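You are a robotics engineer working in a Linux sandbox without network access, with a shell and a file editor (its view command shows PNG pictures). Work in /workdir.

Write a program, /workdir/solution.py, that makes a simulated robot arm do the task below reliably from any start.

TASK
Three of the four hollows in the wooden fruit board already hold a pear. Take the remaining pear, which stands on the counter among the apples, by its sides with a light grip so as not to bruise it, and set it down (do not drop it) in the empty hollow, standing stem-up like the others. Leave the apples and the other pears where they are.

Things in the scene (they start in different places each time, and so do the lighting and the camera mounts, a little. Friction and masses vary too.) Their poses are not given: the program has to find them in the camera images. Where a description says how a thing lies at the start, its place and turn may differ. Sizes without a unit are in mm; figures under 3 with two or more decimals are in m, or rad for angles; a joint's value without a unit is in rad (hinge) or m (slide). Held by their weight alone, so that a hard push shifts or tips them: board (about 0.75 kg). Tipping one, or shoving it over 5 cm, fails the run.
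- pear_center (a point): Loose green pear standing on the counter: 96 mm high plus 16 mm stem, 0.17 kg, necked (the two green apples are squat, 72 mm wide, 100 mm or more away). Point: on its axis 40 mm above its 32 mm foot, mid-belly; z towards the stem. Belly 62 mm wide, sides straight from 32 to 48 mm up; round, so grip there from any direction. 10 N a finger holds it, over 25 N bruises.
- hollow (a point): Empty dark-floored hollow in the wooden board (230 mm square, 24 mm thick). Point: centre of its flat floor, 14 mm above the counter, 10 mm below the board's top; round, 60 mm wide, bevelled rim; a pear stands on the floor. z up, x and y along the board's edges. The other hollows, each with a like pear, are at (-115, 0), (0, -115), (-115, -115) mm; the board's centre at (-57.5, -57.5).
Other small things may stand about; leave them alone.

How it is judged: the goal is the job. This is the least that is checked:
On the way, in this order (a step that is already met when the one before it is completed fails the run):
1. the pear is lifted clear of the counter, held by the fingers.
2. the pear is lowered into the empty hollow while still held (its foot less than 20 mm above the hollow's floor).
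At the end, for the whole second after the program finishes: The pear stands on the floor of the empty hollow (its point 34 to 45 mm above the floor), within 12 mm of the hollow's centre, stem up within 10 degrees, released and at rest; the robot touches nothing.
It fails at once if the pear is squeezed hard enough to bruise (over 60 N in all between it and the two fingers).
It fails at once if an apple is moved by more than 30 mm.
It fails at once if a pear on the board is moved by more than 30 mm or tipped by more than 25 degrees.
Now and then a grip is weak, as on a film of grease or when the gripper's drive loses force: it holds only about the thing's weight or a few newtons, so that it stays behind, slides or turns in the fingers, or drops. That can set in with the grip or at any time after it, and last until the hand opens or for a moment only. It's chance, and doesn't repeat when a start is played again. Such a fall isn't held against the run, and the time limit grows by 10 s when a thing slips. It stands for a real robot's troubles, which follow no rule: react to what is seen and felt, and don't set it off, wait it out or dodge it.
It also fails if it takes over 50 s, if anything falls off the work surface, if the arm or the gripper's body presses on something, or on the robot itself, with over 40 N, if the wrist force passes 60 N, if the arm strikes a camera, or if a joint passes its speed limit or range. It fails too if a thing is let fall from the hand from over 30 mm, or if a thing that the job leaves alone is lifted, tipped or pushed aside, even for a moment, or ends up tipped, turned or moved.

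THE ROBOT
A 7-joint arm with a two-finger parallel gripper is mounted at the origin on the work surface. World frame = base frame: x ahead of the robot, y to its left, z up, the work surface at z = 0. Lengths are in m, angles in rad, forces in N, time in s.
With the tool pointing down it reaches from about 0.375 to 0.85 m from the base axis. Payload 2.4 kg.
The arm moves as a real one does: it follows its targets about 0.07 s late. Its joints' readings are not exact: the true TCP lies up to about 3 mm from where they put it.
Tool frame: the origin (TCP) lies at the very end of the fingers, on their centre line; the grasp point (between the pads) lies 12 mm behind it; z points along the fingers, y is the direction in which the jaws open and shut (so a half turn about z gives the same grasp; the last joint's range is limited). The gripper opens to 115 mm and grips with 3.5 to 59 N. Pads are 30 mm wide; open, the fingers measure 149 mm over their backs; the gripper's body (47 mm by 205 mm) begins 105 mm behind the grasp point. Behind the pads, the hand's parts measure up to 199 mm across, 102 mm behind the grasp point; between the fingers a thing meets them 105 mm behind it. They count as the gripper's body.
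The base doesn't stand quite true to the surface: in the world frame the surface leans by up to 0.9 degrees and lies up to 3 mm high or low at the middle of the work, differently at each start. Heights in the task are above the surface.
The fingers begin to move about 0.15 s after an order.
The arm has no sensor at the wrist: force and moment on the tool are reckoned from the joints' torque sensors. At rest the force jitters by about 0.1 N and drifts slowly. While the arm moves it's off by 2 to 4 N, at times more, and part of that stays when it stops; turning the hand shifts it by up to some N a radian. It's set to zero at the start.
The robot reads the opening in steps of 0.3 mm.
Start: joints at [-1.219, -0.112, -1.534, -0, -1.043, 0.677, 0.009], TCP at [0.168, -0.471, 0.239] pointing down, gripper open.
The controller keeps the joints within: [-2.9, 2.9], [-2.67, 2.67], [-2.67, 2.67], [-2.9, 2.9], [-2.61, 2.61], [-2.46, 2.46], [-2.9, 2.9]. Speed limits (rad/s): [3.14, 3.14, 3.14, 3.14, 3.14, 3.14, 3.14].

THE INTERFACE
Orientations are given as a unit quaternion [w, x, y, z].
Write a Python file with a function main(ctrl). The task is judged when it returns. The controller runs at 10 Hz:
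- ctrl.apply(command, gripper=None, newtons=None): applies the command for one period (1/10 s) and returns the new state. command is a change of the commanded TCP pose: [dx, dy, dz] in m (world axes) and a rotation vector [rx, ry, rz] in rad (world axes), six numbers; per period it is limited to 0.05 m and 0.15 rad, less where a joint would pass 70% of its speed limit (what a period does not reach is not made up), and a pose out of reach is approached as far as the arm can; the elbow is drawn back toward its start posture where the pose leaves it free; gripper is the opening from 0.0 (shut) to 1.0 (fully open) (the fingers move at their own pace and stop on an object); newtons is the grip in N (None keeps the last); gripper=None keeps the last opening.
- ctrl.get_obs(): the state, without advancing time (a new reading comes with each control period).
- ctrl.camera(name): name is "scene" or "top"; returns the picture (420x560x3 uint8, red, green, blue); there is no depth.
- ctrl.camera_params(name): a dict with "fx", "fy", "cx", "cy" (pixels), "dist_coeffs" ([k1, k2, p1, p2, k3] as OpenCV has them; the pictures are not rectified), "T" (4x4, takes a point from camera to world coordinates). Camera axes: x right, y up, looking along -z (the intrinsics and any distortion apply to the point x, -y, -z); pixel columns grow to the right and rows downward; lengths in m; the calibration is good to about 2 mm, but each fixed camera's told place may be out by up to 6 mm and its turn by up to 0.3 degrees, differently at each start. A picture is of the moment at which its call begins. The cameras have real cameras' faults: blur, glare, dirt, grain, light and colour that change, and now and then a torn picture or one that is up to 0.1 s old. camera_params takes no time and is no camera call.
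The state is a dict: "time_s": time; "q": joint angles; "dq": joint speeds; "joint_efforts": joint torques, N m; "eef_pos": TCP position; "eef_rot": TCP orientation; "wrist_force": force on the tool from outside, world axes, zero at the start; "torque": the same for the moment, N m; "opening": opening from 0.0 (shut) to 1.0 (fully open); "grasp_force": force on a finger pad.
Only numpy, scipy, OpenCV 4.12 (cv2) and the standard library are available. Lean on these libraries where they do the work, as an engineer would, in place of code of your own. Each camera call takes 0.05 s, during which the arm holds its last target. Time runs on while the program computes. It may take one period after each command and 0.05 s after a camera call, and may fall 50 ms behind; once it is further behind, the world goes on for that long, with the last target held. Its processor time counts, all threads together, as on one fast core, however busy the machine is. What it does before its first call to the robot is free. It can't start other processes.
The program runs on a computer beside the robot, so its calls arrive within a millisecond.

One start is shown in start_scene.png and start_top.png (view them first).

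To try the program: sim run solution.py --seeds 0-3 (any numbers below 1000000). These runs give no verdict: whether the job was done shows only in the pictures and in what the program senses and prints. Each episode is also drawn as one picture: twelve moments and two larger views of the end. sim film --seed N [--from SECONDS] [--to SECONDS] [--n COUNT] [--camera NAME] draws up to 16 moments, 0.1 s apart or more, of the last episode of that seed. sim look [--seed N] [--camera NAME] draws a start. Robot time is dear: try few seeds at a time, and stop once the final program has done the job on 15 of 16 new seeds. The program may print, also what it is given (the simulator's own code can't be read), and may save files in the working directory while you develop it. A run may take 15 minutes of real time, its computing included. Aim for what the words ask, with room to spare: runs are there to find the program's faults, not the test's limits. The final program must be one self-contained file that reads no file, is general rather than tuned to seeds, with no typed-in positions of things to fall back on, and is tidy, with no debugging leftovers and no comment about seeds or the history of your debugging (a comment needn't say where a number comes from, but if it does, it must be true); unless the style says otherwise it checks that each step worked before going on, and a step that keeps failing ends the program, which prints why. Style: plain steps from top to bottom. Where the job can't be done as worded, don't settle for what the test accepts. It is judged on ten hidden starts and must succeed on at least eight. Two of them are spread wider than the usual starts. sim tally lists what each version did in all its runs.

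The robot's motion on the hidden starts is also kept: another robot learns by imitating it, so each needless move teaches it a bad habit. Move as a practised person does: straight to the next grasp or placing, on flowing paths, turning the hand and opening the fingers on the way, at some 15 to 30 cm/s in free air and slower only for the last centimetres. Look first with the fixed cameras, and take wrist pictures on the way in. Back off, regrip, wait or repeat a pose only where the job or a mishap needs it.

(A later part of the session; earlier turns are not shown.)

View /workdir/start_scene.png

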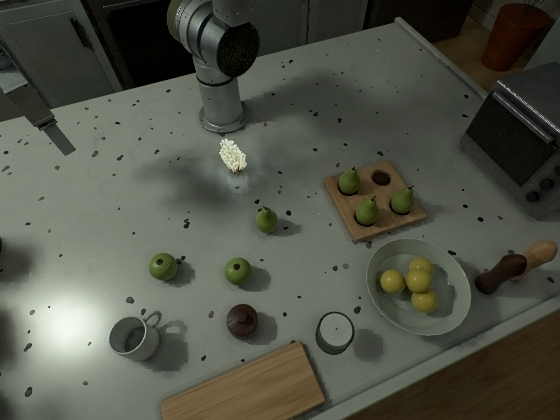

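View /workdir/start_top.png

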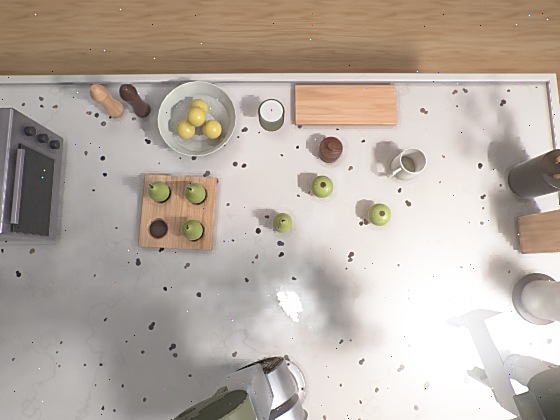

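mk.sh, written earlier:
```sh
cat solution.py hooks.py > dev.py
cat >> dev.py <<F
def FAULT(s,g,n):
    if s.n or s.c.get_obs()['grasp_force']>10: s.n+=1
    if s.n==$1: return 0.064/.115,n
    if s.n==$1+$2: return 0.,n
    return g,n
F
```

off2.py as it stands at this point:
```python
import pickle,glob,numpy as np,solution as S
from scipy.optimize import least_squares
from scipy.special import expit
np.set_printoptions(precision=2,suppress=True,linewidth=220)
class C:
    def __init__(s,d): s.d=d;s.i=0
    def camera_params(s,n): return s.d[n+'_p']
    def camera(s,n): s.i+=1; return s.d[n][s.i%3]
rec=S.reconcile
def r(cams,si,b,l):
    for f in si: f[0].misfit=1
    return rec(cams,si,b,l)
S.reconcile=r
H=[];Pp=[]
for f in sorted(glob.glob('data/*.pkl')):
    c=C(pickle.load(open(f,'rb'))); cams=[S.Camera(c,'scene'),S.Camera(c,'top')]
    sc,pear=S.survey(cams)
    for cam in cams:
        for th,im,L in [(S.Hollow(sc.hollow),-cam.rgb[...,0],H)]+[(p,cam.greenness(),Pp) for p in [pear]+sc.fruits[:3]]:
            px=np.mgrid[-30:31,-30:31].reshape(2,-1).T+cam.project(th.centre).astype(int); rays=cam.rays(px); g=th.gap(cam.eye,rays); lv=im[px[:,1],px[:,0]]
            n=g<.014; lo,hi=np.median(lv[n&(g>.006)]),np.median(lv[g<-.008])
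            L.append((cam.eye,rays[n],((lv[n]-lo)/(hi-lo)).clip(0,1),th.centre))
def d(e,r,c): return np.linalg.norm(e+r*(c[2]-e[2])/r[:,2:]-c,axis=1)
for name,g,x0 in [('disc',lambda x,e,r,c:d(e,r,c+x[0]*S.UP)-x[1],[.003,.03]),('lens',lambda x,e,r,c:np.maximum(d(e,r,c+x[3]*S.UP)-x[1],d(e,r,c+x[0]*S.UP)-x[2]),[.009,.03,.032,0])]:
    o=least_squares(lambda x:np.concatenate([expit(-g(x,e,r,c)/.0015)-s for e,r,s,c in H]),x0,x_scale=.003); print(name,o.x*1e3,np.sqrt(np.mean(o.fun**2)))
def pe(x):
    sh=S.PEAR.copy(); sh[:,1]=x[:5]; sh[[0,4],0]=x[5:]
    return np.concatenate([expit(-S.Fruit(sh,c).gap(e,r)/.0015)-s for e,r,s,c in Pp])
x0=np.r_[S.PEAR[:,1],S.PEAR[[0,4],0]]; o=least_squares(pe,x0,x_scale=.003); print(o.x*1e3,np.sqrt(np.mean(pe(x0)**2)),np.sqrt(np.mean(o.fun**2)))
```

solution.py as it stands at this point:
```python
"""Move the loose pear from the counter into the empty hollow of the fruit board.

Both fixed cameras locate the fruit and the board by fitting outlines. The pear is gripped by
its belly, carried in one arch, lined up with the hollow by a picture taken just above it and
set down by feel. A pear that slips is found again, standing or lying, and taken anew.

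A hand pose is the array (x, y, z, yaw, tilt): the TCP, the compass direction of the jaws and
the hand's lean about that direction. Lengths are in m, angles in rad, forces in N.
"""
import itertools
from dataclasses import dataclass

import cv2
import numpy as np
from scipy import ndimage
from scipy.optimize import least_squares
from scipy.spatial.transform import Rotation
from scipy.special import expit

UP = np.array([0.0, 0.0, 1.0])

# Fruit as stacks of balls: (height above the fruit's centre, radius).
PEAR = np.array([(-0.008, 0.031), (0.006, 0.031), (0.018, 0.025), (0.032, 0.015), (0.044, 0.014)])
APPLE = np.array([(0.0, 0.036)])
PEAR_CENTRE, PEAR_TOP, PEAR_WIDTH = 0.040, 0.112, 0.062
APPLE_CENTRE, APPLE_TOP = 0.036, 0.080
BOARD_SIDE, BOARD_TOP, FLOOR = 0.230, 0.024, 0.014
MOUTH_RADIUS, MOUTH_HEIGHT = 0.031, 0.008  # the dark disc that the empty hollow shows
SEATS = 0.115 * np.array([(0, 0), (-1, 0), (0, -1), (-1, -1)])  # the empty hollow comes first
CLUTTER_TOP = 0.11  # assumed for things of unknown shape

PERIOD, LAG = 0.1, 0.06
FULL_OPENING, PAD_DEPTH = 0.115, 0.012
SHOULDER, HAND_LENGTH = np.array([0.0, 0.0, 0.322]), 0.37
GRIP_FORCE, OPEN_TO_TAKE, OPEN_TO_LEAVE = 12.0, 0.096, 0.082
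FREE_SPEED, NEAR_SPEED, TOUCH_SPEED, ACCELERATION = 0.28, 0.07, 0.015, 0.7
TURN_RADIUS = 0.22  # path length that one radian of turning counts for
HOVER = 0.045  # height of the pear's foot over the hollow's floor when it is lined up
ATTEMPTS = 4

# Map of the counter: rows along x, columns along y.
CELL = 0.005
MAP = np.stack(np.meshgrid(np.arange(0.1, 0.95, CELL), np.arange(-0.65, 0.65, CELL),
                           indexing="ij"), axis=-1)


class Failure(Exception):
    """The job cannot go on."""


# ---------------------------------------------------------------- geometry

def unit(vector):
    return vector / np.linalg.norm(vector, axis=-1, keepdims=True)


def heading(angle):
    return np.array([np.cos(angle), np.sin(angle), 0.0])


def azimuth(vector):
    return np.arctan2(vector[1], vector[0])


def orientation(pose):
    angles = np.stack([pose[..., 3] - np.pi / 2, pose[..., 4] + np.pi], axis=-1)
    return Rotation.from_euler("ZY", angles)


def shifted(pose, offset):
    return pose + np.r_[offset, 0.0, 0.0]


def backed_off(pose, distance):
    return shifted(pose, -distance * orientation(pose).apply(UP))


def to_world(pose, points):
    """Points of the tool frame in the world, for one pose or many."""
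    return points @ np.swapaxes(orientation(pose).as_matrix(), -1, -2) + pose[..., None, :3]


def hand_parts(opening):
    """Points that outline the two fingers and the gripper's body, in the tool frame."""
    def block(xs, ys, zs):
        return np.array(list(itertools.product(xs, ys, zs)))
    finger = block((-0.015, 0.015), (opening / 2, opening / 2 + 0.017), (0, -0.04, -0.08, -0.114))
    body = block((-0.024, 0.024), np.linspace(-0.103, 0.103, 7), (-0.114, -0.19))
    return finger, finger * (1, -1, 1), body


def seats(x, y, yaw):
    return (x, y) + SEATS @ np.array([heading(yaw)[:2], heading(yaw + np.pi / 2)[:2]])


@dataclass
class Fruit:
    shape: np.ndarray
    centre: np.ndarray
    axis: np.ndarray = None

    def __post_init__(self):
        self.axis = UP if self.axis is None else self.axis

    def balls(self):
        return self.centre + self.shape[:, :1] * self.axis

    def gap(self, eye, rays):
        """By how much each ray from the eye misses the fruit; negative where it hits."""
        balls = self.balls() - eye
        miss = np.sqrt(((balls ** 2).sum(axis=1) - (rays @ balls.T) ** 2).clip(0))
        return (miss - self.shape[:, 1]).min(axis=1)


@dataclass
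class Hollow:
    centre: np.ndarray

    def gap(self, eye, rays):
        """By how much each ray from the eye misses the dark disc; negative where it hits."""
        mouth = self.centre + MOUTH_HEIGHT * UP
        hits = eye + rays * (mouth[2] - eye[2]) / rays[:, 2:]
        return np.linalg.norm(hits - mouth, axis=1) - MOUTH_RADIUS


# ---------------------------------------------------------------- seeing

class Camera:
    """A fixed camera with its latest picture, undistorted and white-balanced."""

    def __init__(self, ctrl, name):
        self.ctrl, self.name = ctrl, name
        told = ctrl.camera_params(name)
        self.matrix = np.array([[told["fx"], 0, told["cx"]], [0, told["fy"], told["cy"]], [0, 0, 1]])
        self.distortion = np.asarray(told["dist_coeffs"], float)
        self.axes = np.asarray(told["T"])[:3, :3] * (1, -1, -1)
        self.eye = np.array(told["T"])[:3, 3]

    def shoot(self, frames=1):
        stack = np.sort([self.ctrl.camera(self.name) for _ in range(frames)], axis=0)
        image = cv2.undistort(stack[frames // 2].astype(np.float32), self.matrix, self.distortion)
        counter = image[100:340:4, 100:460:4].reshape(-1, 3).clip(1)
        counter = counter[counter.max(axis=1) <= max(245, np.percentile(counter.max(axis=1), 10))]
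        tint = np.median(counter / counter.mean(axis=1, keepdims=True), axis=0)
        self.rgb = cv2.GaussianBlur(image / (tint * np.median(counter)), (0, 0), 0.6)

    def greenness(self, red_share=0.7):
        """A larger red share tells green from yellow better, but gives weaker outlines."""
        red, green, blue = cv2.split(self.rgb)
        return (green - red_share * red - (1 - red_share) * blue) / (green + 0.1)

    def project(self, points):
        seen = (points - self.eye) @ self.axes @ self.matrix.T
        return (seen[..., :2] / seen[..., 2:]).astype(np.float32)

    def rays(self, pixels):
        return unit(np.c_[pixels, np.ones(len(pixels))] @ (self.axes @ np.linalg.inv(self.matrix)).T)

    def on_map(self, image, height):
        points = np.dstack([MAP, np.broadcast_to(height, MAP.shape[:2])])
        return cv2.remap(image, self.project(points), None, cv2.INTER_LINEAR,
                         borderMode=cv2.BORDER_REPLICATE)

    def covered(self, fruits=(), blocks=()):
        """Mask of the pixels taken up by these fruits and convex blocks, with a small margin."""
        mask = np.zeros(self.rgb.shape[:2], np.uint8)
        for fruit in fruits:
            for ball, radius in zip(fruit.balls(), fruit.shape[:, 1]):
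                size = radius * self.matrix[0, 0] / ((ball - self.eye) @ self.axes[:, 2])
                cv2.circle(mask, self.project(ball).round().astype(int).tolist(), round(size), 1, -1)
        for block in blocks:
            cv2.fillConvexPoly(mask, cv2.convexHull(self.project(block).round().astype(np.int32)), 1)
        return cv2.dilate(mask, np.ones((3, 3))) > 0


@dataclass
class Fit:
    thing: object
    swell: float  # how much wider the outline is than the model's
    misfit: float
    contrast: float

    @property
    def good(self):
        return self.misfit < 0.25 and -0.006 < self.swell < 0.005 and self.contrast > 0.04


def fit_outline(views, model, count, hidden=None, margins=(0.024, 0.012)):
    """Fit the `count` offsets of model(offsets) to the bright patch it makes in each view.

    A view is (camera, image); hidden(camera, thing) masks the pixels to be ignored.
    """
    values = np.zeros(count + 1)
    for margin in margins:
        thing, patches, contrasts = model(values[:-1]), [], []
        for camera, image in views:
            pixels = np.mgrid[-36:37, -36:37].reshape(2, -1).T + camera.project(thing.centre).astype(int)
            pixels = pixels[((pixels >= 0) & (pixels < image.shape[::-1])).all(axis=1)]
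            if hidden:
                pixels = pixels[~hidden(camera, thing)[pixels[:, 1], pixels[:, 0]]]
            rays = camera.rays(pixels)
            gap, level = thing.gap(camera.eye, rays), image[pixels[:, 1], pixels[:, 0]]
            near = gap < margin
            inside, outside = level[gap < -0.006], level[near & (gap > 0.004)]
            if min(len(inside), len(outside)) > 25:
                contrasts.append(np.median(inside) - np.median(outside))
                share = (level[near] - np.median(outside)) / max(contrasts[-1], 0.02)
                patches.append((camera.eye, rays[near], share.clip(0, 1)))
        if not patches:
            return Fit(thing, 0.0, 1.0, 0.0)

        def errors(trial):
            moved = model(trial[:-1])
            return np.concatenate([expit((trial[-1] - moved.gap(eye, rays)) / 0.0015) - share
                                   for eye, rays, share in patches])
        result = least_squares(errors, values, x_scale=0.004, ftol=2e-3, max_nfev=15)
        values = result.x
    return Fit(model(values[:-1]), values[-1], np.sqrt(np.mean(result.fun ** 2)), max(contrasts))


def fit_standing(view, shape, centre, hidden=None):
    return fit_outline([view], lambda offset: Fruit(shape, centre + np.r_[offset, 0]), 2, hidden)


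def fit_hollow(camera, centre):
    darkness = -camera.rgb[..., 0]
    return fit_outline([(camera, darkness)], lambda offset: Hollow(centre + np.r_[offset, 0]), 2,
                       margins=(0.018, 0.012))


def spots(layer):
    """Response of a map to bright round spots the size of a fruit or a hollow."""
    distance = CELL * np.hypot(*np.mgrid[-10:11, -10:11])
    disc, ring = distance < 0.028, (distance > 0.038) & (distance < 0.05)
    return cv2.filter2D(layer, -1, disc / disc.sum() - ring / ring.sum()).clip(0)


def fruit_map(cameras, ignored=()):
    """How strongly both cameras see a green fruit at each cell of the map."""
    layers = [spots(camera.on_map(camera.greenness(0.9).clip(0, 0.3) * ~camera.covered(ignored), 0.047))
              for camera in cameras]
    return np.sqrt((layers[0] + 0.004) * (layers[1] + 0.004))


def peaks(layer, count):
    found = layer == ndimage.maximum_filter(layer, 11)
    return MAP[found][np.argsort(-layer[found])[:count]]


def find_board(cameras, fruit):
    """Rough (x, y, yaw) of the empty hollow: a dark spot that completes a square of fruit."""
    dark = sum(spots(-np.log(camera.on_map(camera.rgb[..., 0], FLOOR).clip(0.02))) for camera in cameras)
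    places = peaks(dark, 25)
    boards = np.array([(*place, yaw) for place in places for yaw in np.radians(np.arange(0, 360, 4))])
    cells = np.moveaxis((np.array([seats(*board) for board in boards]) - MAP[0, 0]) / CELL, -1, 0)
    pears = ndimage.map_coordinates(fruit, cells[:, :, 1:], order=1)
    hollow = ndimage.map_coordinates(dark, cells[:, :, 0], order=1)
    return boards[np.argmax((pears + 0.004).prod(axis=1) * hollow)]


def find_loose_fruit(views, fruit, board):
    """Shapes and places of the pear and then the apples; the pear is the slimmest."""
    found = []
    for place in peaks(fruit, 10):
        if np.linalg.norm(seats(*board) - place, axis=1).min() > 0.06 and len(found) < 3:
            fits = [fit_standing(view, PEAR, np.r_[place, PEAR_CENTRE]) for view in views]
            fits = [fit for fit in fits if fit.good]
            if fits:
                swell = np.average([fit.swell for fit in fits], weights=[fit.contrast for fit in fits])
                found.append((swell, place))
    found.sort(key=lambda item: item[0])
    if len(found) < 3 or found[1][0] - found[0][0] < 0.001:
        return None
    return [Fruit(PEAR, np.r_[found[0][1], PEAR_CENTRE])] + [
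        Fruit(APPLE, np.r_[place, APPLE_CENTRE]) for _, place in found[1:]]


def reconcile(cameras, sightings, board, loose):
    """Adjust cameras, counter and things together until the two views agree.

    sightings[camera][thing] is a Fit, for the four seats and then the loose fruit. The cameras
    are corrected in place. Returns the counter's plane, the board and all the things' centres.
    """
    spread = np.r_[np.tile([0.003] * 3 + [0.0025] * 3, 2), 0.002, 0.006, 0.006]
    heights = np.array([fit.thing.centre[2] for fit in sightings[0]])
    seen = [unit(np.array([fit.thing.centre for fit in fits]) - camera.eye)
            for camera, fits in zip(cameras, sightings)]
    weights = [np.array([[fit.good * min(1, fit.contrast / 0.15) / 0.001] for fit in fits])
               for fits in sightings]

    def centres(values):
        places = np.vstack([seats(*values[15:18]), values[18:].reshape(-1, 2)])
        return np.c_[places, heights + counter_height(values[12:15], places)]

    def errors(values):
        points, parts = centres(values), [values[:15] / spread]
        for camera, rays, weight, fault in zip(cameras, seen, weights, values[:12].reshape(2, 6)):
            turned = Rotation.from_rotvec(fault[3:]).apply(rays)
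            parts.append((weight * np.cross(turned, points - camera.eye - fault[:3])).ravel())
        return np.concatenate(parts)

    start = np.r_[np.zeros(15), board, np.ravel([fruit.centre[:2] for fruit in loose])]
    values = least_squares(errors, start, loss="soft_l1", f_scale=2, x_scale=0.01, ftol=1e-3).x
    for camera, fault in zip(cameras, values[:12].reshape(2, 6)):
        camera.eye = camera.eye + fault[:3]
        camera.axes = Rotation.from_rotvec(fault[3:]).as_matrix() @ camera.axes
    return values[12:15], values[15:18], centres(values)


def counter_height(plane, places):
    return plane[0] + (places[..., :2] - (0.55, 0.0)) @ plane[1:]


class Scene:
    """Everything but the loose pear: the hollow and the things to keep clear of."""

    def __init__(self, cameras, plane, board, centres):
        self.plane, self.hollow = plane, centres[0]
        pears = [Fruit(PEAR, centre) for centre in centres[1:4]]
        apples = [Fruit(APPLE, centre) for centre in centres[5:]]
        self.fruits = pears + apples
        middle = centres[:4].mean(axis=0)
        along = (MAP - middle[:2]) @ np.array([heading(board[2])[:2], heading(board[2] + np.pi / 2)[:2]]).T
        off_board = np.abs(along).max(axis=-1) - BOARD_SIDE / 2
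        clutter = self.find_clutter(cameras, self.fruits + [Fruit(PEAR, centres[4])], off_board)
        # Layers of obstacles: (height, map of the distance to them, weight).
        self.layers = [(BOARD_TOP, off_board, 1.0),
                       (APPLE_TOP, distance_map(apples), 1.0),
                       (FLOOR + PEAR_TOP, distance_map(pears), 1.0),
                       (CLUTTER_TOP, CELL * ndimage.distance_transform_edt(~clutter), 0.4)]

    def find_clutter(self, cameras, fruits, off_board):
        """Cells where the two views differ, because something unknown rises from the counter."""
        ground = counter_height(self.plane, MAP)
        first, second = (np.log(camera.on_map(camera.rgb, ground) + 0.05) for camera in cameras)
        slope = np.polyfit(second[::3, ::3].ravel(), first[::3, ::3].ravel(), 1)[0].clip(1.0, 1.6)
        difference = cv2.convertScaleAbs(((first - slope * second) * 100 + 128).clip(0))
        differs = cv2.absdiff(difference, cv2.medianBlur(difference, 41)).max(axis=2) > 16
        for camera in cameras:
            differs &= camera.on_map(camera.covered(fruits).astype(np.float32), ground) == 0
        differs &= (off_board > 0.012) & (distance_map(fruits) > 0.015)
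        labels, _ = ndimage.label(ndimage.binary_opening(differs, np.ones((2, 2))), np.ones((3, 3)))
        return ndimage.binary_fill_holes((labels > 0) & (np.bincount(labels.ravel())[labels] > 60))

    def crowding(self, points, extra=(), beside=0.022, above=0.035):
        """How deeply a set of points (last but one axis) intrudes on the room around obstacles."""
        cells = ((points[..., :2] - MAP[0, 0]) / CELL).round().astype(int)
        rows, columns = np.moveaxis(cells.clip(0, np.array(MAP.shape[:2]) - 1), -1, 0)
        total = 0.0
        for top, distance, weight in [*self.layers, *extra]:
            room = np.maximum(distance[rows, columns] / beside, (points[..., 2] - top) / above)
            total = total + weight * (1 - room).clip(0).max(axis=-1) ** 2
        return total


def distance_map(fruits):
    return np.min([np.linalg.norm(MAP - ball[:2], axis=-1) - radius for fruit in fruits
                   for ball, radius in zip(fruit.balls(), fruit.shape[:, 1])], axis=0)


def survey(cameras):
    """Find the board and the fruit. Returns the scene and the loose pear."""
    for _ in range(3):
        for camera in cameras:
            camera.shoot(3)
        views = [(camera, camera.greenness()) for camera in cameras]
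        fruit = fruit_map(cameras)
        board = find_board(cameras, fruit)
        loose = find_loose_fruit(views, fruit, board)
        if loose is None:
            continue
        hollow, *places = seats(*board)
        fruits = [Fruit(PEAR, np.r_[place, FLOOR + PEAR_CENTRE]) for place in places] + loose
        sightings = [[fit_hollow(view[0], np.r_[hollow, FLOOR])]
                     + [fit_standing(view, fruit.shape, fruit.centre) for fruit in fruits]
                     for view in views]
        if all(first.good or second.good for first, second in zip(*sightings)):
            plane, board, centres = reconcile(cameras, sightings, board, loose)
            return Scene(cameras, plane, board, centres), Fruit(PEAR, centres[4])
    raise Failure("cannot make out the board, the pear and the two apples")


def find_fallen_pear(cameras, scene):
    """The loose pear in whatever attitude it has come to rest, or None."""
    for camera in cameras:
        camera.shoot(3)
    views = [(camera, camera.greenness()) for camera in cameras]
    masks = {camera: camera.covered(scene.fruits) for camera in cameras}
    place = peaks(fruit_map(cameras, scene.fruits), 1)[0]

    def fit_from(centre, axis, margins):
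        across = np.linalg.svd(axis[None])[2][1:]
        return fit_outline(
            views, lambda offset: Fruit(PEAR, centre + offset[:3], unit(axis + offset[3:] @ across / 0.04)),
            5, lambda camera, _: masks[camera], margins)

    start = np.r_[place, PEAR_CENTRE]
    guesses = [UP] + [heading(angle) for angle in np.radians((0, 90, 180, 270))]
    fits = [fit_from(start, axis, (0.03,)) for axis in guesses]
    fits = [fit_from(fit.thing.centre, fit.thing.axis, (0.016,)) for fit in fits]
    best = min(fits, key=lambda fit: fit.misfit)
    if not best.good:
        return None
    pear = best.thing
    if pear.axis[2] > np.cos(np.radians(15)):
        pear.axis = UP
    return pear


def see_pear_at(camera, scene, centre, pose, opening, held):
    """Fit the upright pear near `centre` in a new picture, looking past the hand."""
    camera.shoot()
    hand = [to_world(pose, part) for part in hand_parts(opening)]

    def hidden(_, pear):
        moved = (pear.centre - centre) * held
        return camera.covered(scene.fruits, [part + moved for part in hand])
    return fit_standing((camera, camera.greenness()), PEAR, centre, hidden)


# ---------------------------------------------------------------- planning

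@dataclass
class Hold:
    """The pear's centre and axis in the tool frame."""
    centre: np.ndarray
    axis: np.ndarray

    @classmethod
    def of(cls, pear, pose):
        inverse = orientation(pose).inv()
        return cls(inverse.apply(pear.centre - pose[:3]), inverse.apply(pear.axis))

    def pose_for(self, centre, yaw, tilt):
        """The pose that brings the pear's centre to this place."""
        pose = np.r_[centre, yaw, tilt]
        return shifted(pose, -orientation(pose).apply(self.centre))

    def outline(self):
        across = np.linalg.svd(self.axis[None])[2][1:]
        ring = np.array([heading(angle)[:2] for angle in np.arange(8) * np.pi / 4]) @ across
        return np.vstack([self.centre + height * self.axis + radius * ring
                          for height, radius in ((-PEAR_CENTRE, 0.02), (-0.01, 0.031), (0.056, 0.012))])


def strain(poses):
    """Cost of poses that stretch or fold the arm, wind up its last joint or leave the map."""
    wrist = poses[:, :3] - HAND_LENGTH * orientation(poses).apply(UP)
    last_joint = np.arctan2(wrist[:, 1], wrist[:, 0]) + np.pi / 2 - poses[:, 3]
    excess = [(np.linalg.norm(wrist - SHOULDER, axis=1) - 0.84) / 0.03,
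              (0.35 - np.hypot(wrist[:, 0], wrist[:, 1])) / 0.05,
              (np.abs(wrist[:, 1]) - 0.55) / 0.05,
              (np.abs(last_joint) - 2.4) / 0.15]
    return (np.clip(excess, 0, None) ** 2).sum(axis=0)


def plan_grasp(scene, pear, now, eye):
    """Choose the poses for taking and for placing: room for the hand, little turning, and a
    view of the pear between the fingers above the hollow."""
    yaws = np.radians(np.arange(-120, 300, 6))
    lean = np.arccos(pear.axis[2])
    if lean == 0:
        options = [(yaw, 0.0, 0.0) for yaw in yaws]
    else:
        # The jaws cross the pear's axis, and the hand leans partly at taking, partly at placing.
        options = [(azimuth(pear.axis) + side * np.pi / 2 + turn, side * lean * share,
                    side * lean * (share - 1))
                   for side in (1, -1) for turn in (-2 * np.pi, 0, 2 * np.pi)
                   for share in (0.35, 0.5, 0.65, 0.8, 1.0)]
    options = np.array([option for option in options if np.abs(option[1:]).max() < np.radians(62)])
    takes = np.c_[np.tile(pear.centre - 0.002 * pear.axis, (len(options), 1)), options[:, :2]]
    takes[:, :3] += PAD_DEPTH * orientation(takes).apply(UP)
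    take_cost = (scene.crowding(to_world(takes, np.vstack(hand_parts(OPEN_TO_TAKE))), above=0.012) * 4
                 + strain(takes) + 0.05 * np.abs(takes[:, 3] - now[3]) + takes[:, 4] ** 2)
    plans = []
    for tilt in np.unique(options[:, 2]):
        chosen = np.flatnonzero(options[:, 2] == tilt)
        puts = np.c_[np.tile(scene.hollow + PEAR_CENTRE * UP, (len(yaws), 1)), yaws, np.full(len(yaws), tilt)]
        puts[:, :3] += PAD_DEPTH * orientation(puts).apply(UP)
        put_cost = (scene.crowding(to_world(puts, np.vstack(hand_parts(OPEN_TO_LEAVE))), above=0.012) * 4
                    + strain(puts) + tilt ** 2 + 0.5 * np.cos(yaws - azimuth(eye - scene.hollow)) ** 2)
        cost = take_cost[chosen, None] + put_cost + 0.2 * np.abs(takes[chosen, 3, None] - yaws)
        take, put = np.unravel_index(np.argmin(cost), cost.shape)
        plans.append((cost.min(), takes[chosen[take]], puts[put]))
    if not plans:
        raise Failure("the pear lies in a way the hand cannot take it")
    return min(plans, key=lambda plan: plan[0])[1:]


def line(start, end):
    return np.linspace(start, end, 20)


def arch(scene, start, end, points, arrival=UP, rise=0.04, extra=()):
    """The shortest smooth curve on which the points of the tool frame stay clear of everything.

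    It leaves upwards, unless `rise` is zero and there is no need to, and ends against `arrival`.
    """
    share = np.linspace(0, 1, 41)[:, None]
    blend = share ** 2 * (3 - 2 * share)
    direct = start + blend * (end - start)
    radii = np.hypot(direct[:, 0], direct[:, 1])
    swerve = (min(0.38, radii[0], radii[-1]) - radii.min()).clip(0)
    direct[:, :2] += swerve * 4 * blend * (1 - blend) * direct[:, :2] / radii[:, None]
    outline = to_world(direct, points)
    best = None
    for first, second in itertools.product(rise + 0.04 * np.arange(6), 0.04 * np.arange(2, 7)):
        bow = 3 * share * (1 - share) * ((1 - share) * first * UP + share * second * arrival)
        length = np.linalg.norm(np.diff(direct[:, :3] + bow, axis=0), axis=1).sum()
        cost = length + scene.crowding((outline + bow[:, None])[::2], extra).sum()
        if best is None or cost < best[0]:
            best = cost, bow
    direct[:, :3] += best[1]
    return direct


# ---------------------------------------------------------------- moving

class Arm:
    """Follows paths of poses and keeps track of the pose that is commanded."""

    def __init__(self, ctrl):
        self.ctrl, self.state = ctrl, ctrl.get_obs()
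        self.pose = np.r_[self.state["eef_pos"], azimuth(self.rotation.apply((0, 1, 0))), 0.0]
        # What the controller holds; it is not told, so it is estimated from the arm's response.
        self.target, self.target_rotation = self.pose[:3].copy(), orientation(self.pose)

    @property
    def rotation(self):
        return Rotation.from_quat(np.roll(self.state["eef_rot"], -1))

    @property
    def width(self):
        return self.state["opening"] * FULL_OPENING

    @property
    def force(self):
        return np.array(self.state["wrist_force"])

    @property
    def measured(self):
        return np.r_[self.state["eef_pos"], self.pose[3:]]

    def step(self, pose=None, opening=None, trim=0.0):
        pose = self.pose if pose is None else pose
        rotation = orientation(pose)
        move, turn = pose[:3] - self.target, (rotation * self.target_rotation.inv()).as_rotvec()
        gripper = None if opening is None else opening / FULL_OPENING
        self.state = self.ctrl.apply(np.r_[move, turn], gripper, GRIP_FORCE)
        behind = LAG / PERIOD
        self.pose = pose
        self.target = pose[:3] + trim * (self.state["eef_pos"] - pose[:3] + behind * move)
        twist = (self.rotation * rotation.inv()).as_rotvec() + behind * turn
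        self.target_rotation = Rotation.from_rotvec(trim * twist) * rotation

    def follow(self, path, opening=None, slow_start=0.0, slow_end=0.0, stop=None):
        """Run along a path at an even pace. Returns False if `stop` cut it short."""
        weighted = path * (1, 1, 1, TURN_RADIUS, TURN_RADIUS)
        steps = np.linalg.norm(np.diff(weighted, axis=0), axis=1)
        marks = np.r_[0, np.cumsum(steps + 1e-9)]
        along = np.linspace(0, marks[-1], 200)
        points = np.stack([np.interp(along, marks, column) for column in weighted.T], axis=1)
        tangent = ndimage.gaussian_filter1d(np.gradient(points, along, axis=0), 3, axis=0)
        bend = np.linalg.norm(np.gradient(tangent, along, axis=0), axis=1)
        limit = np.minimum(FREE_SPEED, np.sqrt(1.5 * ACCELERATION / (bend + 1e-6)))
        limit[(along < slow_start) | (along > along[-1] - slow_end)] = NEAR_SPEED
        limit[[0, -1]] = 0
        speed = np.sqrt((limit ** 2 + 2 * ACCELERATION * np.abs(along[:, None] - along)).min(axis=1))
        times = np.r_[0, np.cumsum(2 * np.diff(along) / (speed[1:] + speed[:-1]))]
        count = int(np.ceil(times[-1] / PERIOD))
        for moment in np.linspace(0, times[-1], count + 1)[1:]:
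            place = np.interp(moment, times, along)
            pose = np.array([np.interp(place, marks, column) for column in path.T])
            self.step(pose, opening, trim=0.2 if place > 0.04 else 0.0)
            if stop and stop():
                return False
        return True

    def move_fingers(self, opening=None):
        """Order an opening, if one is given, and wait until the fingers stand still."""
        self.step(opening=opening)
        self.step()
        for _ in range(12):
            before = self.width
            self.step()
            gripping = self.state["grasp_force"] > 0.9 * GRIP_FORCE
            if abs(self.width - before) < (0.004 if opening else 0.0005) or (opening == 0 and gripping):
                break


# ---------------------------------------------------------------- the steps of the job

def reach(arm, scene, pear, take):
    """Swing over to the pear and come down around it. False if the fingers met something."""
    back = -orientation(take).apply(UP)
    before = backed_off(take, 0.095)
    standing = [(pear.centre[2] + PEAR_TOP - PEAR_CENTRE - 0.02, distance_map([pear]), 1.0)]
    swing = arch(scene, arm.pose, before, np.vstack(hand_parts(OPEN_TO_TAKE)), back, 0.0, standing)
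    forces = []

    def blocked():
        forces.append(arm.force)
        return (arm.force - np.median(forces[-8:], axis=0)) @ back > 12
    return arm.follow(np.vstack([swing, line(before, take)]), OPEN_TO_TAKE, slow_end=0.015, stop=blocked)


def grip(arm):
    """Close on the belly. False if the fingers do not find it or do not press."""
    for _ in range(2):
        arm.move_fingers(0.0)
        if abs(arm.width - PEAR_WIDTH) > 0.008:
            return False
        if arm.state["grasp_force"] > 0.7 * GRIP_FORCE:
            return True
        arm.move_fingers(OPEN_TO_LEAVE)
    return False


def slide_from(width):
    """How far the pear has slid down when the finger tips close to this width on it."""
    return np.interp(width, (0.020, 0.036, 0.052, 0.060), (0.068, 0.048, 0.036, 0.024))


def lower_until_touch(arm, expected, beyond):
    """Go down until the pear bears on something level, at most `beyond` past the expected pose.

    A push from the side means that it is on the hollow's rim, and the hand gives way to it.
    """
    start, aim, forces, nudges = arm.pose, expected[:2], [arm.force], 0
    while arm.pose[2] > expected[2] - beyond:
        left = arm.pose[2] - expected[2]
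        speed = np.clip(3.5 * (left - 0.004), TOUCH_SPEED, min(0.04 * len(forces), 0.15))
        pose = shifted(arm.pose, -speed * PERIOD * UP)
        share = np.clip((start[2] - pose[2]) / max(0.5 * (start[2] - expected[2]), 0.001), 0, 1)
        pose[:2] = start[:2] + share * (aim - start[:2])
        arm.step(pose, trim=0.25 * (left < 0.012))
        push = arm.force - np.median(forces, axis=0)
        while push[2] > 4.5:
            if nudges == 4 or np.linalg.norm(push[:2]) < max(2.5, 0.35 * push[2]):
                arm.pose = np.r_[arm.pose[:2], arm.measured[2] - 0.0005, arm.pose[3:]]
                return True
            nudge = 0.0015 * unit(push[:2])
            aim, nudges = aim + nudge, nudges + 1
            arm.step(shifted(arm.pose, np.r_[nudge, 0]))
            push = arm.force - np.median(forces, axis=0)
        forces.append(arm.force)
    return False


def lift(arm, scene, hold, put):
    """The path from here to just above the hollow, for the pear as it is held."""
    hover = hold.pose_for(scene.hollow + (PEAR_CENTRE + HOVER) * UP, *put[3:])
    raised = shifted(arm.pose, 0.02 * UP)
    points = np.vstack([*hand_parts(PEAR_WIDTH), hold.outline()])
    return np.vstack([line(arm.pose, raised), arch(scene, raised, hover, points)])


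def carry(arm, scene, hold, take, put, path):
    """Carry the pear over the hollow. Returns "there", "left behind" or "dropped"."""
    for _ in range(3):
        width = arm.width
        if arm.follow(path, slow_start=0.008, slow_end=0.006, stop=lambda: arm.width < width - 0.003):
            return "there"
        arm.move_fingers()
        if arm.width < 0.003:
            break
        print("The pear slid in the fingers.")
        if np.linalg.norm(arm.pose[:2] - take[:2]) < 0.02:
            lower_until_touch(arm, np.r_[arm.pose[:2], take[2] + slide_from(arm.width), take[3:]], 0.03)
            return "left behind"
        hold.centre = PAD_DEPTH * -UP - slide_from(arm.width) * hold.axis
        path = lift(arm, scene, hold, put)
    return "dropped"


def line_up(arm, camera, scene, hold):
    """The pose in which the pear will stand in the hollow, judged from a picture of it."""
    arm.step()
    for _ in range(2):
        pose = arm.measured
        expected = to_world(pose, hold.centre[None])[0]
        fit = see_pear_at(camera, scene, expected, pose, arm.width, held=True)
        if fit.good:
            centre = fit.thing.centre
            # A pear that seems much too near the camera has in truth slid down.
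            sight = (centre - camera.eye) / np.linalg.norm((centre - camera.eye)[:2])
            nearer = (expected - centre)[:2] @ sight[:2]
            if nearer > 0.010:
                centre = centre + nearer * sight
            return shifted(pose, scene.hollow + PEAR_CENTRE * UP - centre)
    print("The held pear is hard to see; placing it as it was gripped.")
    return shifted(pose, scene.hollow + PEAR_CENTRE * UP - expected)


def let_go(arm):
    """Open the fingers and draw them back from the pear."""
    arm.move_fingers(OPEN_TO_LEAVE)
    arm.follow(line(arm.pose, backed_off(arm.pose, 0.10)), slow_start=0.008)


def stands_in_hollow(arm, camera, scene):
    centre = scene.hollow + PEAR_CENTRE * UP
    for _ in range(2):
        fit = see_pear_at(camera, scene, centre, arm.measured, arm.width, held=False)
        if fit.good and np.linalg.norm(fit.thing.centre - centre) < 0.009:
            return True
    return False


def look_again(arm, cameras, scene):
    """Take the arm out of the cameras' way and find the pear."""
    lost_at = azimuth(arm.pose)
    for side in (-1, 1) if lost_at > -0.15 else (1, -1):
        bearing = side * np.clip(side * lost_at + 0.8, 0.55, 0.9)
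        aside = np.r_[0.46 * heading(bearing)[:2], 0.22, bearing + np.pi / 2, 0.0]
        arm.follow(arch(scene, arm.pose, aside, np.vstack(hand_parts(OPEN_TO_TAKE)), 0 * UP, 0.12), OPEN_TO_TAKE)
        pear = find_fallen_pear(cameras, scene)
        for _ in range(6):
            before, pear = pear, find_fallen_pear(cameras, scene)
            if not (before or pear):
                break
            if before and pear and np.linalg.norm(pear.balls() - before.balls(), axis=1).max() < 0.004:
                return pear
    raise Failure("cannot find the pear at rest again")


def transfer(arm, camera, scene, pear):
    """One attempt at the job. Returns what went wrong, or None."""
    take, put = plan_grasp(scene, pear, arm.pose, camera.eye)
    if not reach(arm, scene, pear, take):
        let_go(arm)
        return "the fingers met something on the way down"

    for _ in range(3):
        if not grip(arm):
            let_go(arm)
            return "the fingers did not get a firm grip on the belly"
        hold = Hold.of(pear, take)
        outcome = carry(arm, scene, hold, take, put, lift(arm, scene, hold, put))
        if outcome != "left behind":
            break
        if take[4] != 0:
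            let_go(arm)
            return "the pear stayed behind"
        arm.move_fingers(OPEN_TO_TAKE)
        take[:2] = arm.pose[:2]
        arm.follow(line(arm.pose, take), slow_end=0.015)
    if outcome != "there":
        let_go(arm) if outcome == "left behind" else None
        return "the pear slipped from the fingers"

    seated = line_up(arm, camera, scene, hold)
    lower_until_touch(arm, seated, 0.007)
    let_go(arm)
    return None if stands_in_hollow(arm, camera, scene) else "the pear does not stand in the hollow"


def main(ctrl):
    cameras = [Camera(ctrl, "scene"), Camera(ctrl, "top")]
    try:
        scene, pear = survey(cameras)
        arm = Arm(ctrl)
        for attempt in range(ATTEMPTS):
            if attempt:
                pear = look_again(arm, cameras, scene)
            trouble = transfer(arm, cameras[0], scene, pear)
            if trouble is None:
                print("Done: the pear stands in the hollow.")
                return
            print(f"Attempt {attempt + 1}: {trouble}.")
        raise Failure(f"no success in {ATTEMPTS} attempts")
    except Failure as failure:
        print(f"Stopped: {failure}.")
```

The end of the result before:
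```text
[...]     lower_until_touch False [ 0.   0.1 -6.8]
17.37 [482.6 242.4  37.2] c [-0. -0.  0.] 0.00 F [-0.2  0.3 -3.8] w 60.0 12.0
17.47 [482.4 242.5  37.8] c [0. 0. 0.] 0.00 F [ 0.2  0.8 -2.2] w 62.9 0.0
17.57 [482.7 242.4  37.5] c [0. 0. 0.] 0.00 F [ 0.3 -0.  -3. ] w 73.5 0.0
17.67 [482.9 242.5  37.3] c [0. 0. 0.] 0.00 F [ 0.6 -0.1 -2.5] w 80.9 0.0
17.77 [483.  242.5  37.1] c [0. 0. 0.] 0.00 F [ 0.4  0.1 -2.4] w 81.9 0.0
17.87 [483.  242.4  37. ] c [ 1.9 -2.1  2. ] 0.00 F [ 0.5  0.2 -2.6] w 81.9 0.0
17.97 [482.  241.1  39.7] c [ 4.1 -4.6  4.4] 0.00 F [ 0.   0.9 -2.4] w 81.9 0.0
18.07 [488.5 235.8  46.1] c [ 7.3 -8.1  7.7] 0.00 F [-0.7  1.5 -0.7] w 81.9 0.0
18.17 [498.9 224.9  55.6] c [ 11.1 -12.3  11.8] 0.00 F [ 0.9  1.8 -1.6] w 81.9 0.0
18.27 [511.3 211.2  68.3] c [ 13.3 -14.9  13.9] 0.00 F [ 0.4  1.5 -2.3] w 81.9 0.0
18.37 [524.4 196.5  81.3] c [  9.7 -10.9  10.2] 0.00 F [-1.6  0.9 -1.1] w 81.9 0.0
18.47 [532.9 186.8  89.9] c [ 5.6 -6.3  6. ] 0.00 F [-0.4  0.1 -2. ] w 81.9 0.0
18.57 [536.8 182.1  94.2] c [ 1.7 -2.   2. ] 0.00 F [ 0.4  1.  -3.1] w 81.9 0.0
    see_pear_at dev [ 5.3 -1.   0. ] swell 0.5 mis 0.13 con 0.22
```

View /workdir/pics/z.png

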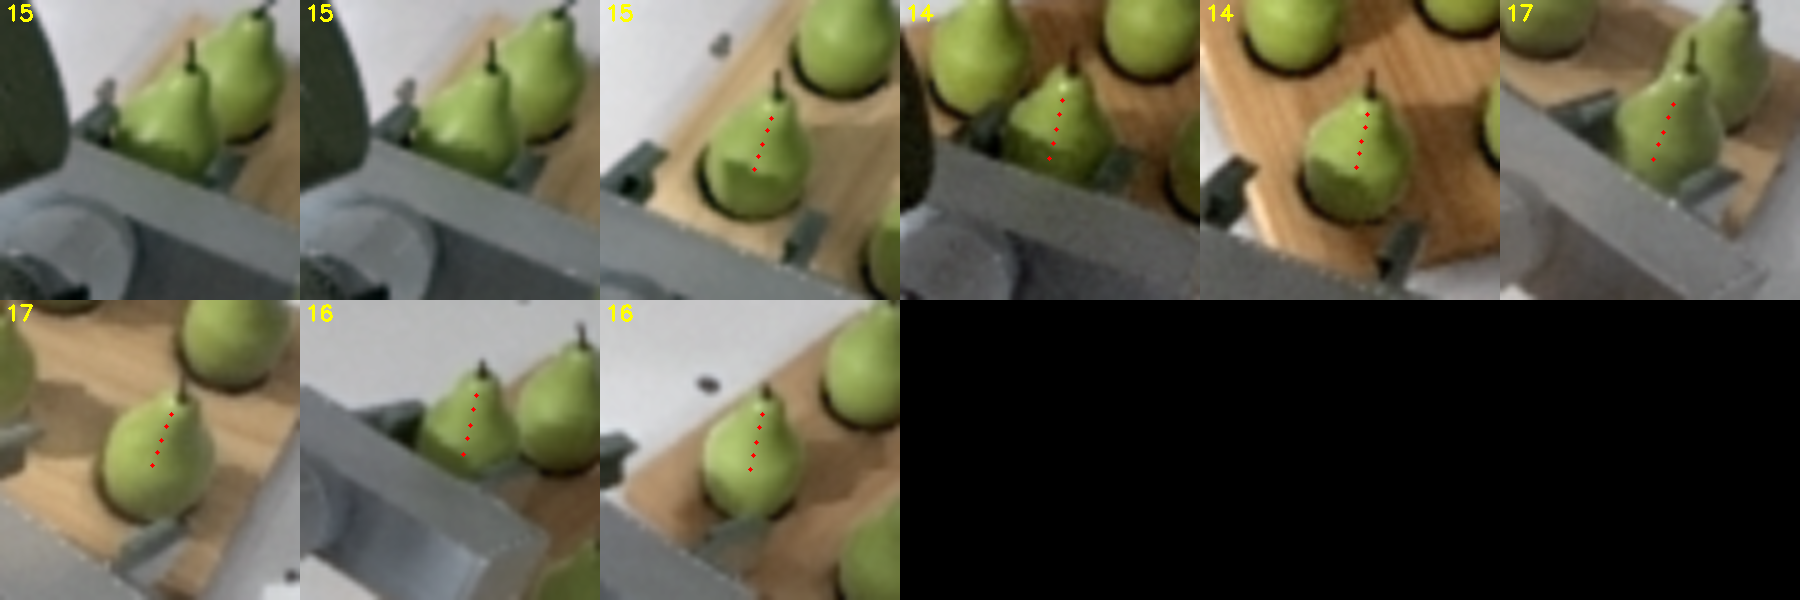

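```bash
cd /workdir; python3 - <<'E'
s=open('solution.py').read()
def rep(a,b):
    global s
    assert a in s,a
    s=s.replace(a,b)
rep('''class Failure(Exception):
    """The job cannot go on."""
''','''class Failure(Exception):
    """The job cannot go on."""


class Mishap(Exception):
    """This attempt went wrong; the hand is empty and the pear has to be found again."""
''')
rep('''    values = np.zeros(count + 1)
''','''    values = np.zeros(count + 1)
    restraint = np.r_[np.full(count, 20.0), 150.0]  # keeps a half-hidden outline from running off
''')
rep('''            return np.concatenate([expit((trial[-1] - moved.gap(eye, rays)) / 0.0015) - share
                                   for eye, rays, share in patches])
''','''            return np.concatenate([restraint * trial] + [
                expit((trial[-1] - moved.gap(eye, rays)) / 0.0015) - share for eye, rays, share in patches])
''')
rep('''    return Fit(model(values[:-1]), values[-1], np.sqrt(np.mean(result.fun ** 2)), max(contrasts))''',
'''    misfit = np.sqrt(np.mean(result.fun[len(values):] ** 2))
    return Fit(model(values[:-1]), values[-1], misfit, max(contrasts))''')
rep("np.radians(15)","np.radians(20)")
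rep("lean = np.arccos(pear.axis[2])","lean = min(np.arccos(pear.axis[2]), np.radians(120))")
rep('''    if not plans:
        raise Failure("the pear lies in a way the hand cannot take it")
''','')
rep("ATTEMPTS = 4\n","SLID, EMPTY = 0.002, 0.003  # closing by this much means a slide; below this nothing is held\nIN_HOLLOW = 0.009  # how near the hollow's centre the pear must be seen at the end\nATTEMPTS = 4\n")
a=s.index('# ---------------------------------------------------------------- the steps')
s=s[:a]+'''# ---------------------------------------------------------------- the steps of the job

def reach(arm, scene, pear, take):
    """Swing over to the pear, shaping the hand on the way, and come down around it."""
    back = -orientation(take).apply(UP)
    before = backed_off(take, 0.095)
    itself = [(pear.balls()[:, 2].max() + 0.02, distance_map([pear]), 1.0)]
    swing = arch(scene, arm.pose, before, np.vstack(hand_parts(OPEN_TO_TAKE)), back, 0.0, itself)
    forces = []

    def blocked():
        forces.append(arm.force)
        return (arm.force - np.median(forces[-8:], axis=0)) @ back > 12
    if not arm.follow(np.vstack([swing, line(before, take)]), OPEN_TO_TAKE, slow_end=0.015, stop=blocked):
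        let_go(arm)
        raise Mishap("the fingers met something on the way down")


def grip(arm):
    """Close on the belly, and once more if the fingers do not press."""
    for _ in range(2):
        arm.move_fingers(0.0)
        if abs(arm.width - PEAR_WIDTH) > 0.008:
            break
        if arm.state["grasp_force"] > 0.7 * GRIP_FORCE:
            return
        arm.move_fingers(OPEN_TO_LEAVE)
    let_go(arm)
    raise Mishap("the fingers did not get a firm grip on the belly")


def slide_from(width):
    """How far the pear has slid down when the finger tips close to this width on it."""
    return np.interp(width, (0.020, 0.036, 0.052, 0.060), (0.068, 0.048, 0.034, 0.024))


def lower_until_touch(arm, expected, beyond):
    """Go down until the pear bears on something level, at most `beyond` past the expected pose.

    A push from the side means that it is on the hollow's rim, and the hand gives way to it.
    """
    start, width, aim, forces, nudges = arm.pose, arm.width, expected[:2], [arm.force], 0
    while arm.pose[2] > expected[2] - beyond and arm.width > EMPTY:
        left = arm.pose[2] - expected[2]
        fastest = min(0.04 * len(forces), 0.15) if arm.width > width - SLID else TOUCH_SPEED
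        pose = shifted(arm.pose, -np.clip(3.5 * (left - 0.004), TOUCH_SPEED, fastest) * PERIOD * UP)
        share = np.clip(2 * (start[2] - pose[2]) / max(start[2] - expected[2], 0.01), 0, 1)
        pose[:2] = start[:2] + share * (aim - start[:2])
        arm.step(pose, trim=0.25 * (left < 0.012))
        push = arm.force - np.median(forces, axis=0)
        while push[2] > 4.5:
            if nudges == 4 or np.linalg.norm(push[:2]) < max(2.5, 0.35 * push[2]):
                arm.pose = np.r_[arm.pose[:2], arm.measured[2] - 0.0005, arm.pose[3:]]
                return True
            nudge = 0.0015 * unit(push[:2])
            aim, nudges = aim + nudge, nudges + 1
            arm.step(shifted(arm.pose, np.r_[nudge, 0]))
            push = arm.force - np.median(forces, axis=0)
        forces.append(arm.force)
    return False


def carry(arm, scene, hold, take, put):
    """Lift the pear and carry it to just above the hollow, feeling for a slide all the way.

    Returns False if it slid at the outset; it is then back on its place, still between the fingers.
    """
    while arm.width > EMPTY:
        hover = hold.pose_for(scene.hollow + (PEAR_CENTRE + HOVER) * UP, *put[3:])
        raised = shifted(arm.pose, 0.04 * UP)
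        if np.linalg.norm(hover[:2] - arm.pose[:2]) < 0.03 and np.allclose(hover[3:], arm.pose[3:], atol=0.3):
            path = line(arm.pose, hover)
        else:
            points = np.vstack([*hand_parts(PEAR_WIDTH), hold.outline()])
            path = np.vstack([line(arm.pose, raised), arch(scene, raised, hover, points)])
        least = min(arm.width, PEAR_WIDTH - 0.001) - SLID
        if arm.follow(path, slow_start=0.008, slow_end=0.006, stop=lambda: arm.width < least):
            return True
        arm.move_fingers()
        print("The pear slid in the fingers.")
        if arm.width > EMPTY and np.linalg.norm(arm.pose[:2] - take[:2]) < 0.03:
            lower_until_touch(arm, shifted(take, slide_from(arm.width) * UP), 0.03)
            return False
        hold.centre = -PAD_DEPTH * UP - slide_from(arm.width) * hold.axis
    raise Mishap("the pear fell from the fingers")


def fetch(arm, scene, pear, take, put):
    """Grip the pear and bring it over the hollow; grip it anew if it stays behind."""
    for tries_left in (2, 1, 0):
        grip(arm)
        hold = Hold.of(pear, arm.measured)
        if carry(arm, scene, hold, take, put):
            return hold
        if not tries_left or pear.axis[2] < 1 or arm.width < EMPTY:
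            break
        arm.move_fingers(OPEN_TO_TAKE)
        arm.follow(line(arm.pose, take), slow_end=0.015)
    let_go(arm)
    raise Mishap("the pear stayed behind")


def line_up(arm, camera, scene, hold):
    """The pose in which the pear will stand in the hollow, judged from a picture of it."""
    arm.step()
    pose = arm.measured
    expected = centre = to_world(pose, hold.centre[None])[0]
    for _ in range(2):
        fit = see_pear_at(camera, scene, expected, pose, arm.width, held=True)
        if fit.good:
            centre = fit.thing.centre
            break
    else:
        print("The held pear is hard to see; placing it as it was gripped.")
    # A pear that seems much too near the camera has in truth slid down.
    sight = (centre - camera.eye) / np.linalg.norm((centre - camera.eye)[:2])
    nearer = (expected - centre)[:2] @ sight[:2]
    if nearer > 0.008:
        centre = centre + nearer * sight
    return shifted(pose, scene.hollow + PEAR_CENTRE * UP - centre)


def set_down(arm, seated):
    """Lower the pear on to the hollow's floor and leave it there."""
    touched = lower_until_touch(arm, seated, 0.015)
    held = arm.width > 0.015
    let_go(arm)
    if not held:
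        raise Mishap("the pear fell while it was being lowered")
    if not touched:
        print("The floor of the hollow was not felt.")


def let_go(arm):
    """Open the fingers and draw them back from the pear."""
    arm.move_fingers(max(OPEN_TO_LEAVE, arm.width))
    arm.follow(line(arm.pose, backed_off(arm.pose, 0.10)), slow_start=0.008)


def in_hollow(scene, pear):
    return pear.axis[2] == 1 and np.linalg.norm(pear.centre - scene.hollow - PEAR_CENTRE * UP) < IN_HOLLOW


def seen_in_hollow(arm, camera, scene):
    centre = scene.hollow + PEAR_CENTRE * UP
    fits = (see_pear_at(camera, scene, centre, arm.measured, arm.width, held=False) for _ in range(2))
    return any(fit.good and in_hollow(scene, fit.thing) for fit in fits)


def look_again(arm, cameras, scene):
    """Take the arm out of the cameras' way and find the pear once it is at rest."""
    lost_at = azimuth(arm.pose)
    for side in (-1, 1) if lost_at > -0.25 else (1, -1):
        bearing = side * np.clip(side * lost_at + 0.8, 0.55, 0.9)
        aside = np.r_[0.46 * heading(bearing)[:2], 0.22, bearing + np.pi / 2, 0.0]
        points = np.vstack(hand_parts(OPEN_TO_TAKE))
        arm.follow(arch(scene, arm.pose, aside, points, arrival=0 * UP, rise=0.12), OPEN_TO_TAKE)
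        pear = find_fallen_pear(cameras, scene)
        for _ in range(8):
            before, pear = pear, find_fallen_pear(cameras, scene)
            if not (before or pear):
                break
            if before and pear and np.linalg.norm(pear.balls() - before.balls(), axis=1).max() < 0.004:
                return pear
    raise Failure("cannot find the pear at rest again")


def do_job(ctrl):
    cameras = [Camera(ctrl, "scene"), Camera(ctrl, "top")]
    oblique = cameras[0]
    scene, pear = survey(cameras)
    arm = Arm(ctrl)
    for attempt in range(1, ATTEMPTS + 1):
        try:
            take, put = plan_grasp(scene, pear, arm.pose, oblique.eye)
            reach(arm, scene, pear, take)
            hold = fetch(arm, scene, pear, take, put)
            seated = line_up(arm, oblique, scene, hold)
            set_down(arm, seated)
            if seen_in_hollow(arm, oblique, scene):
                return
            pear = look_again(arm, cameras, scene)
            if in_hollow(scene, pear):
                return
            print(f"Attempt {attempt}: the pear does not stand in the hollow.")
        except Mishap as mishap:
            print(f"Attempt {attempt}: {mishap}.")
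            if attempt < ATTEMPTS:
                pear = look_again(arm, cameras, scene)
    raise Failure(f"no success in {ATTEMPTS} attempts")


def main(ctrl):
    try:
        do_job(ctrl)
        print("Done: the pear stands in the hollow.")
    except Failure as failure:
        print(f"Stopped: {failure}.")
'''
open('solution.py','w').write(s)
E
cat > off3.py <<'E'
import pickle,glob,numpy as np,cv2,solution as S
np.set_printoptions(precision=1,suppress=True)
rng=np.random.default_rng(0)
class C:
    def __init__(s,d): s.d=d;s.i=0
    def camera_params(s,n): return s.d[n+'_p']
    def camera(s,n): s.i+=1; return s.d[n][s.i%3]
E_=[]
for k,f in enumerate(sorted(glob.glob('data/*.pkl'))):
    d=pickle.load(open(f,'rb')); c=C(d); cams=[S.Camera(c,'scene'),S.Camera(c,'top')]
    sc,pear=S.survey(cams)
    for t in range(6):
        e=dict(d); n=('scene','top')[t%2]; cam=cams[t%2]
        p=[pear.centre,sc.hollow,sc.fruits[rng.integers(5)].centre][t//2]
        u=cam.project(p)+rng.normal(0,7,2); yy,xx=np.mgrid[:420,:560]; r=rng.uniform(12,28)
        a=(rng.uniform(.6,.9)*np.exp(-((xx-u[0])**2+(yy-u[1])**2)/2/r/r))[...,None]; col=np.median(d[n][0],(0,1))*rng.choice([.3,1,1.2])
        e[n]=[np.clip(im*(1-a)+col*a,0,255).astype(np.uint8) for im in d[n]]
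        c=C(e)
        try: s2,p2=S.survey([S.Camera(c,'scene'),S.Camera(c,'top')])
        except S.Failure as x: print(k,t,x); continue
        er=np.linalg.norm(p2.centre-pear.centre)*1e3,np.linalg.norm(s2.hollow-sc.hollow)*1e3; E_.append(er)
        if max(er)>3: print(k,t,np.array(er))
print(np.percentile(E_,[50,90,100],axis=0))
E
OMP_NUM_THREADS=1 python3 off3.py & sh mk.sh 2 2; sim run dev.py --seeds 12,13 | grep -v -e printed; sh mk.sh 7 1; sim run dev.py --seeds 14,20 | grep -v -e printed; wait
```

```text
seed 12: ran (13.8 s, 0.4 s of it while the program computed)
  peaks (forces smoothed over 0.04 s; joint_speed as a share of its limit): {'wrist_N': 20.04, 'joint_speed': 0.2}
    0.7 plan_grasp [504.6 -54.3  25.2] [36.  0.] [614.3 238.7  39.4] [36.  0.] axis [0. 0. 1.]
    4.2 grip None w 60.7 err [ 0.7 -1.8 -0.5]
    The pear slid in the fingers.
    5.4 lower_until_touch True [11.5 19.1 -3.6]
    5.4 carry False w 21.5
    7.6 grip None w 60.7 err [ 0.  -0.1 -0.6]
    9.6 carry True w 60.7
    9.8 see_pear_at dev [-2.6  7.   0. ] swell -1.6 mis 0.10 con 0.21
    11.2 lower_until_touch True [-0.1  0.9  0.3]
    12.5 see_pear_at dev [0.1 1.9 0. ] swell -1.2 mis 0.10 con 0.19
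    Done: the pear stands in the hollow.
    log 18
seed 13: ran (19.87 s, 0.47 s of it while the program computed)
  peaks (forces smoothed over 0.04 s; joint_speed as a share of its limit): {'wrist_N': 7.84, 'joint_speed': 0.46}
    0.5 plan_grasp [710.3  -7.9  25.3] [48.  0.] [558.7 205.9  41.4] [48.  0.] axis [0. 0. 1.]
    4.5 grip None w 61.0 err [ 1.6 -2.5  0.5]
    The pear slid in the fingers.
    Attempt 1: the pear fell from the fingers.
    8.7 find_fallen_pear [703.1  -5.3  34.7] [ -3.7  14.8 -98.8]
    9.1 find_fallen_pear [703.2  -4.9  34.5] [ -4.3  11.2 -99.3]
    9.1 plan_grasp [707.  -14.9  30.5] [ 20.8 -60. ] [552.6 214.3  47.4] [36. 60.] axis [-0.   0.1 -1. ]
    12.9 grip None w 60.7 err [ 0.6 -1.9  1.7]
    15.6 carry True w 60.7
    15.7 see_pear_at dev [ 4.6 -2.2  0. ] swell 3.0 mis 0.15 con 0.16
    17.2 lower_until_touch True [-0.2  0.3 -3. ]
    18.6 see_pear_at dev [0.4 1.5 0. ] swell 1.0 mis 0.22 con 0.21
    Done: the pear stands in the hollow.
    log 19
seed 12 drawn, picture: /workdir/pics/film_44_12.png
seed 13 drawn, picture: /workdir/pics/film_44_13.png
2 run
2 1 [4.2 0.5]
7 1 [3.9 0.4]
16 1 [3.4 0.3]
[[0.4 0.4]
 [1.5 1.1]
 [4.2 3. ]]
seed 14: ran (27.22 s, 0.82 s of it while the program computed)
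  peaks (forces smoothed over 0.04 s; joint_speed as a share of its limit): {'wrist_N': 31.02, 'joint_speed': 0.7}
    0.5 plan_grasp [557.9   6.   25.4] [42.  0.] [483.9 352.6  39. ] [42.  0.] axis [0. 0. 1.]
    4.3 grip None w 61.0 err [ 0.9 -1.8 -0.3]
    The pear slid in the fingers.
    Attempt 1: the pear fell from the fingers.
    8.3 find_fallen_pear [612.1 158.3  32.3] [ 70.5  60.9 -36.3]
    8.8 find_fallen_pear [612.2 158.4  31.8] [ 70.5  62.6 -33.3]
    8.8 plan_grasp [603.5 150.7  25.6] [131.6  54.7] [490.4 359.9  44.1] [138.  -54.7] axis [ 0.7  0.6 -0.3]
    Attempt 2: the fingers met something on the way down.
    16.5 find_fallen_pear [612.1 158.1  32.8] [ 70.7  63.2 -31.9]
    16.9 find_fallen_pear [612.  158.3  32.3] [ 71.6  62.7 -30.8]
    16.9 plan_grasp [603.3 150.6  25.9] [131.2  54. ] [490.4 359.8  44. ] [138. -54.] axis [ 0.7  0.6 -0.3]
    20.9 grip None w 64.2 err [-6.4 -5.   6.8]
    23.8 carry True w 60.0
    24.0 see_pear_at dev [-6.3 13.9  0. ] swell -1.2 mis 0.12 con 0.20
    24.6 lower_until_touch True [ 4.1 -3.5  4.6]
    25.9 see_pear_at dev [0.7 1.9 0. ] swell -0.2 mis 0.15 con 0.19
    Done: the pear stands in the hollow.
    log 21
seed 20: ran (31.15 s, 0.7 s of it while the program computed)
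  peaks (forces smoothed over 0.04 s; joint_speed as a share of its limit): {'wrist_N': 16.52, 'joint_speed': 0.59}
    0.5 plan_grasp [ 565.2 -224.6   28.5] [6. 0.] [524.6 306.4  37.1] [30.  0.] axis [0. 0. 1.]
    3.7 grip None w 60.7 err [ 0.8 -1.3  0.8]
    The pear slid in the fingers.
    Attempt 1: the pear fell from the fingers.
    7.6 find_fallen_pear [615.1 -98.2  35.1] [ 59.8  72.6 -33.9]
    8.0 find_fallen_pear [615.1 -98.2  35.4] [ 59.7  72.6 -34.2]
    8.0 plan_grasp [ 607.7 -107.3   29.2] [140.6  55. ] [527.6 297.   42.3] [ 18. -55.] axis [ 0.6  0.7 -0.3]
    12.0 grip None w 60.0 err [-1.8 -2.5  6.8]
    15.7 carry True w 60.0
    15.9 see_pear_at dev [-2.9  0.6  0. ] swell -2.2 mis 0.10 con 0.24
    17.4 lower_until_touch True [ 0.1 -0.2 -2.1]
    18.7 see_pear_at dev [8.7 2.7 0. ] swell 0.2 mis 0.10 con 0.21
    18.8 see_pear_at dev [8.7 2.8 0. ] swell 0.1 mis 0.10 con 0.21
    22.3 find_fallen_pear [533.8 307.   49.3] [  0.   0. 100.]
    22.8 find_fallen_pear [533.6 307.1  48.9] [  0.   0. 100.]
    Attempt 2: the pear does not stand in the hollow.
    22.8 plan_grasp [533.6 307.1  34.9] [42.  0.] [524.6 306.4  37.1] [42.  0.] axis [0. 0. 1.]
    26.4 grip None w 60.7 err [ 0.7 -0.4 -0.2]
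    26.9 carry True w 60.7
    27.1 see_pear_at dev [-1.4  0.9  0. ] swell -1.6 mis 0.10 con 0.24
    28.5 lower_until_touch True [ 2.1  1.1 -0.3]
    29.9 see_pear_at dev [2.8 0.5 0. ] swell 0.0 mis 0.09 con 0.20
    Done: the pear stands in the hollow.
    log 20
seed 14 drawn, picture: /workdir/pics/film_46_14.png
seed 20 drawn, picture: /workdir/pics/film_46_20.png
2 run
```

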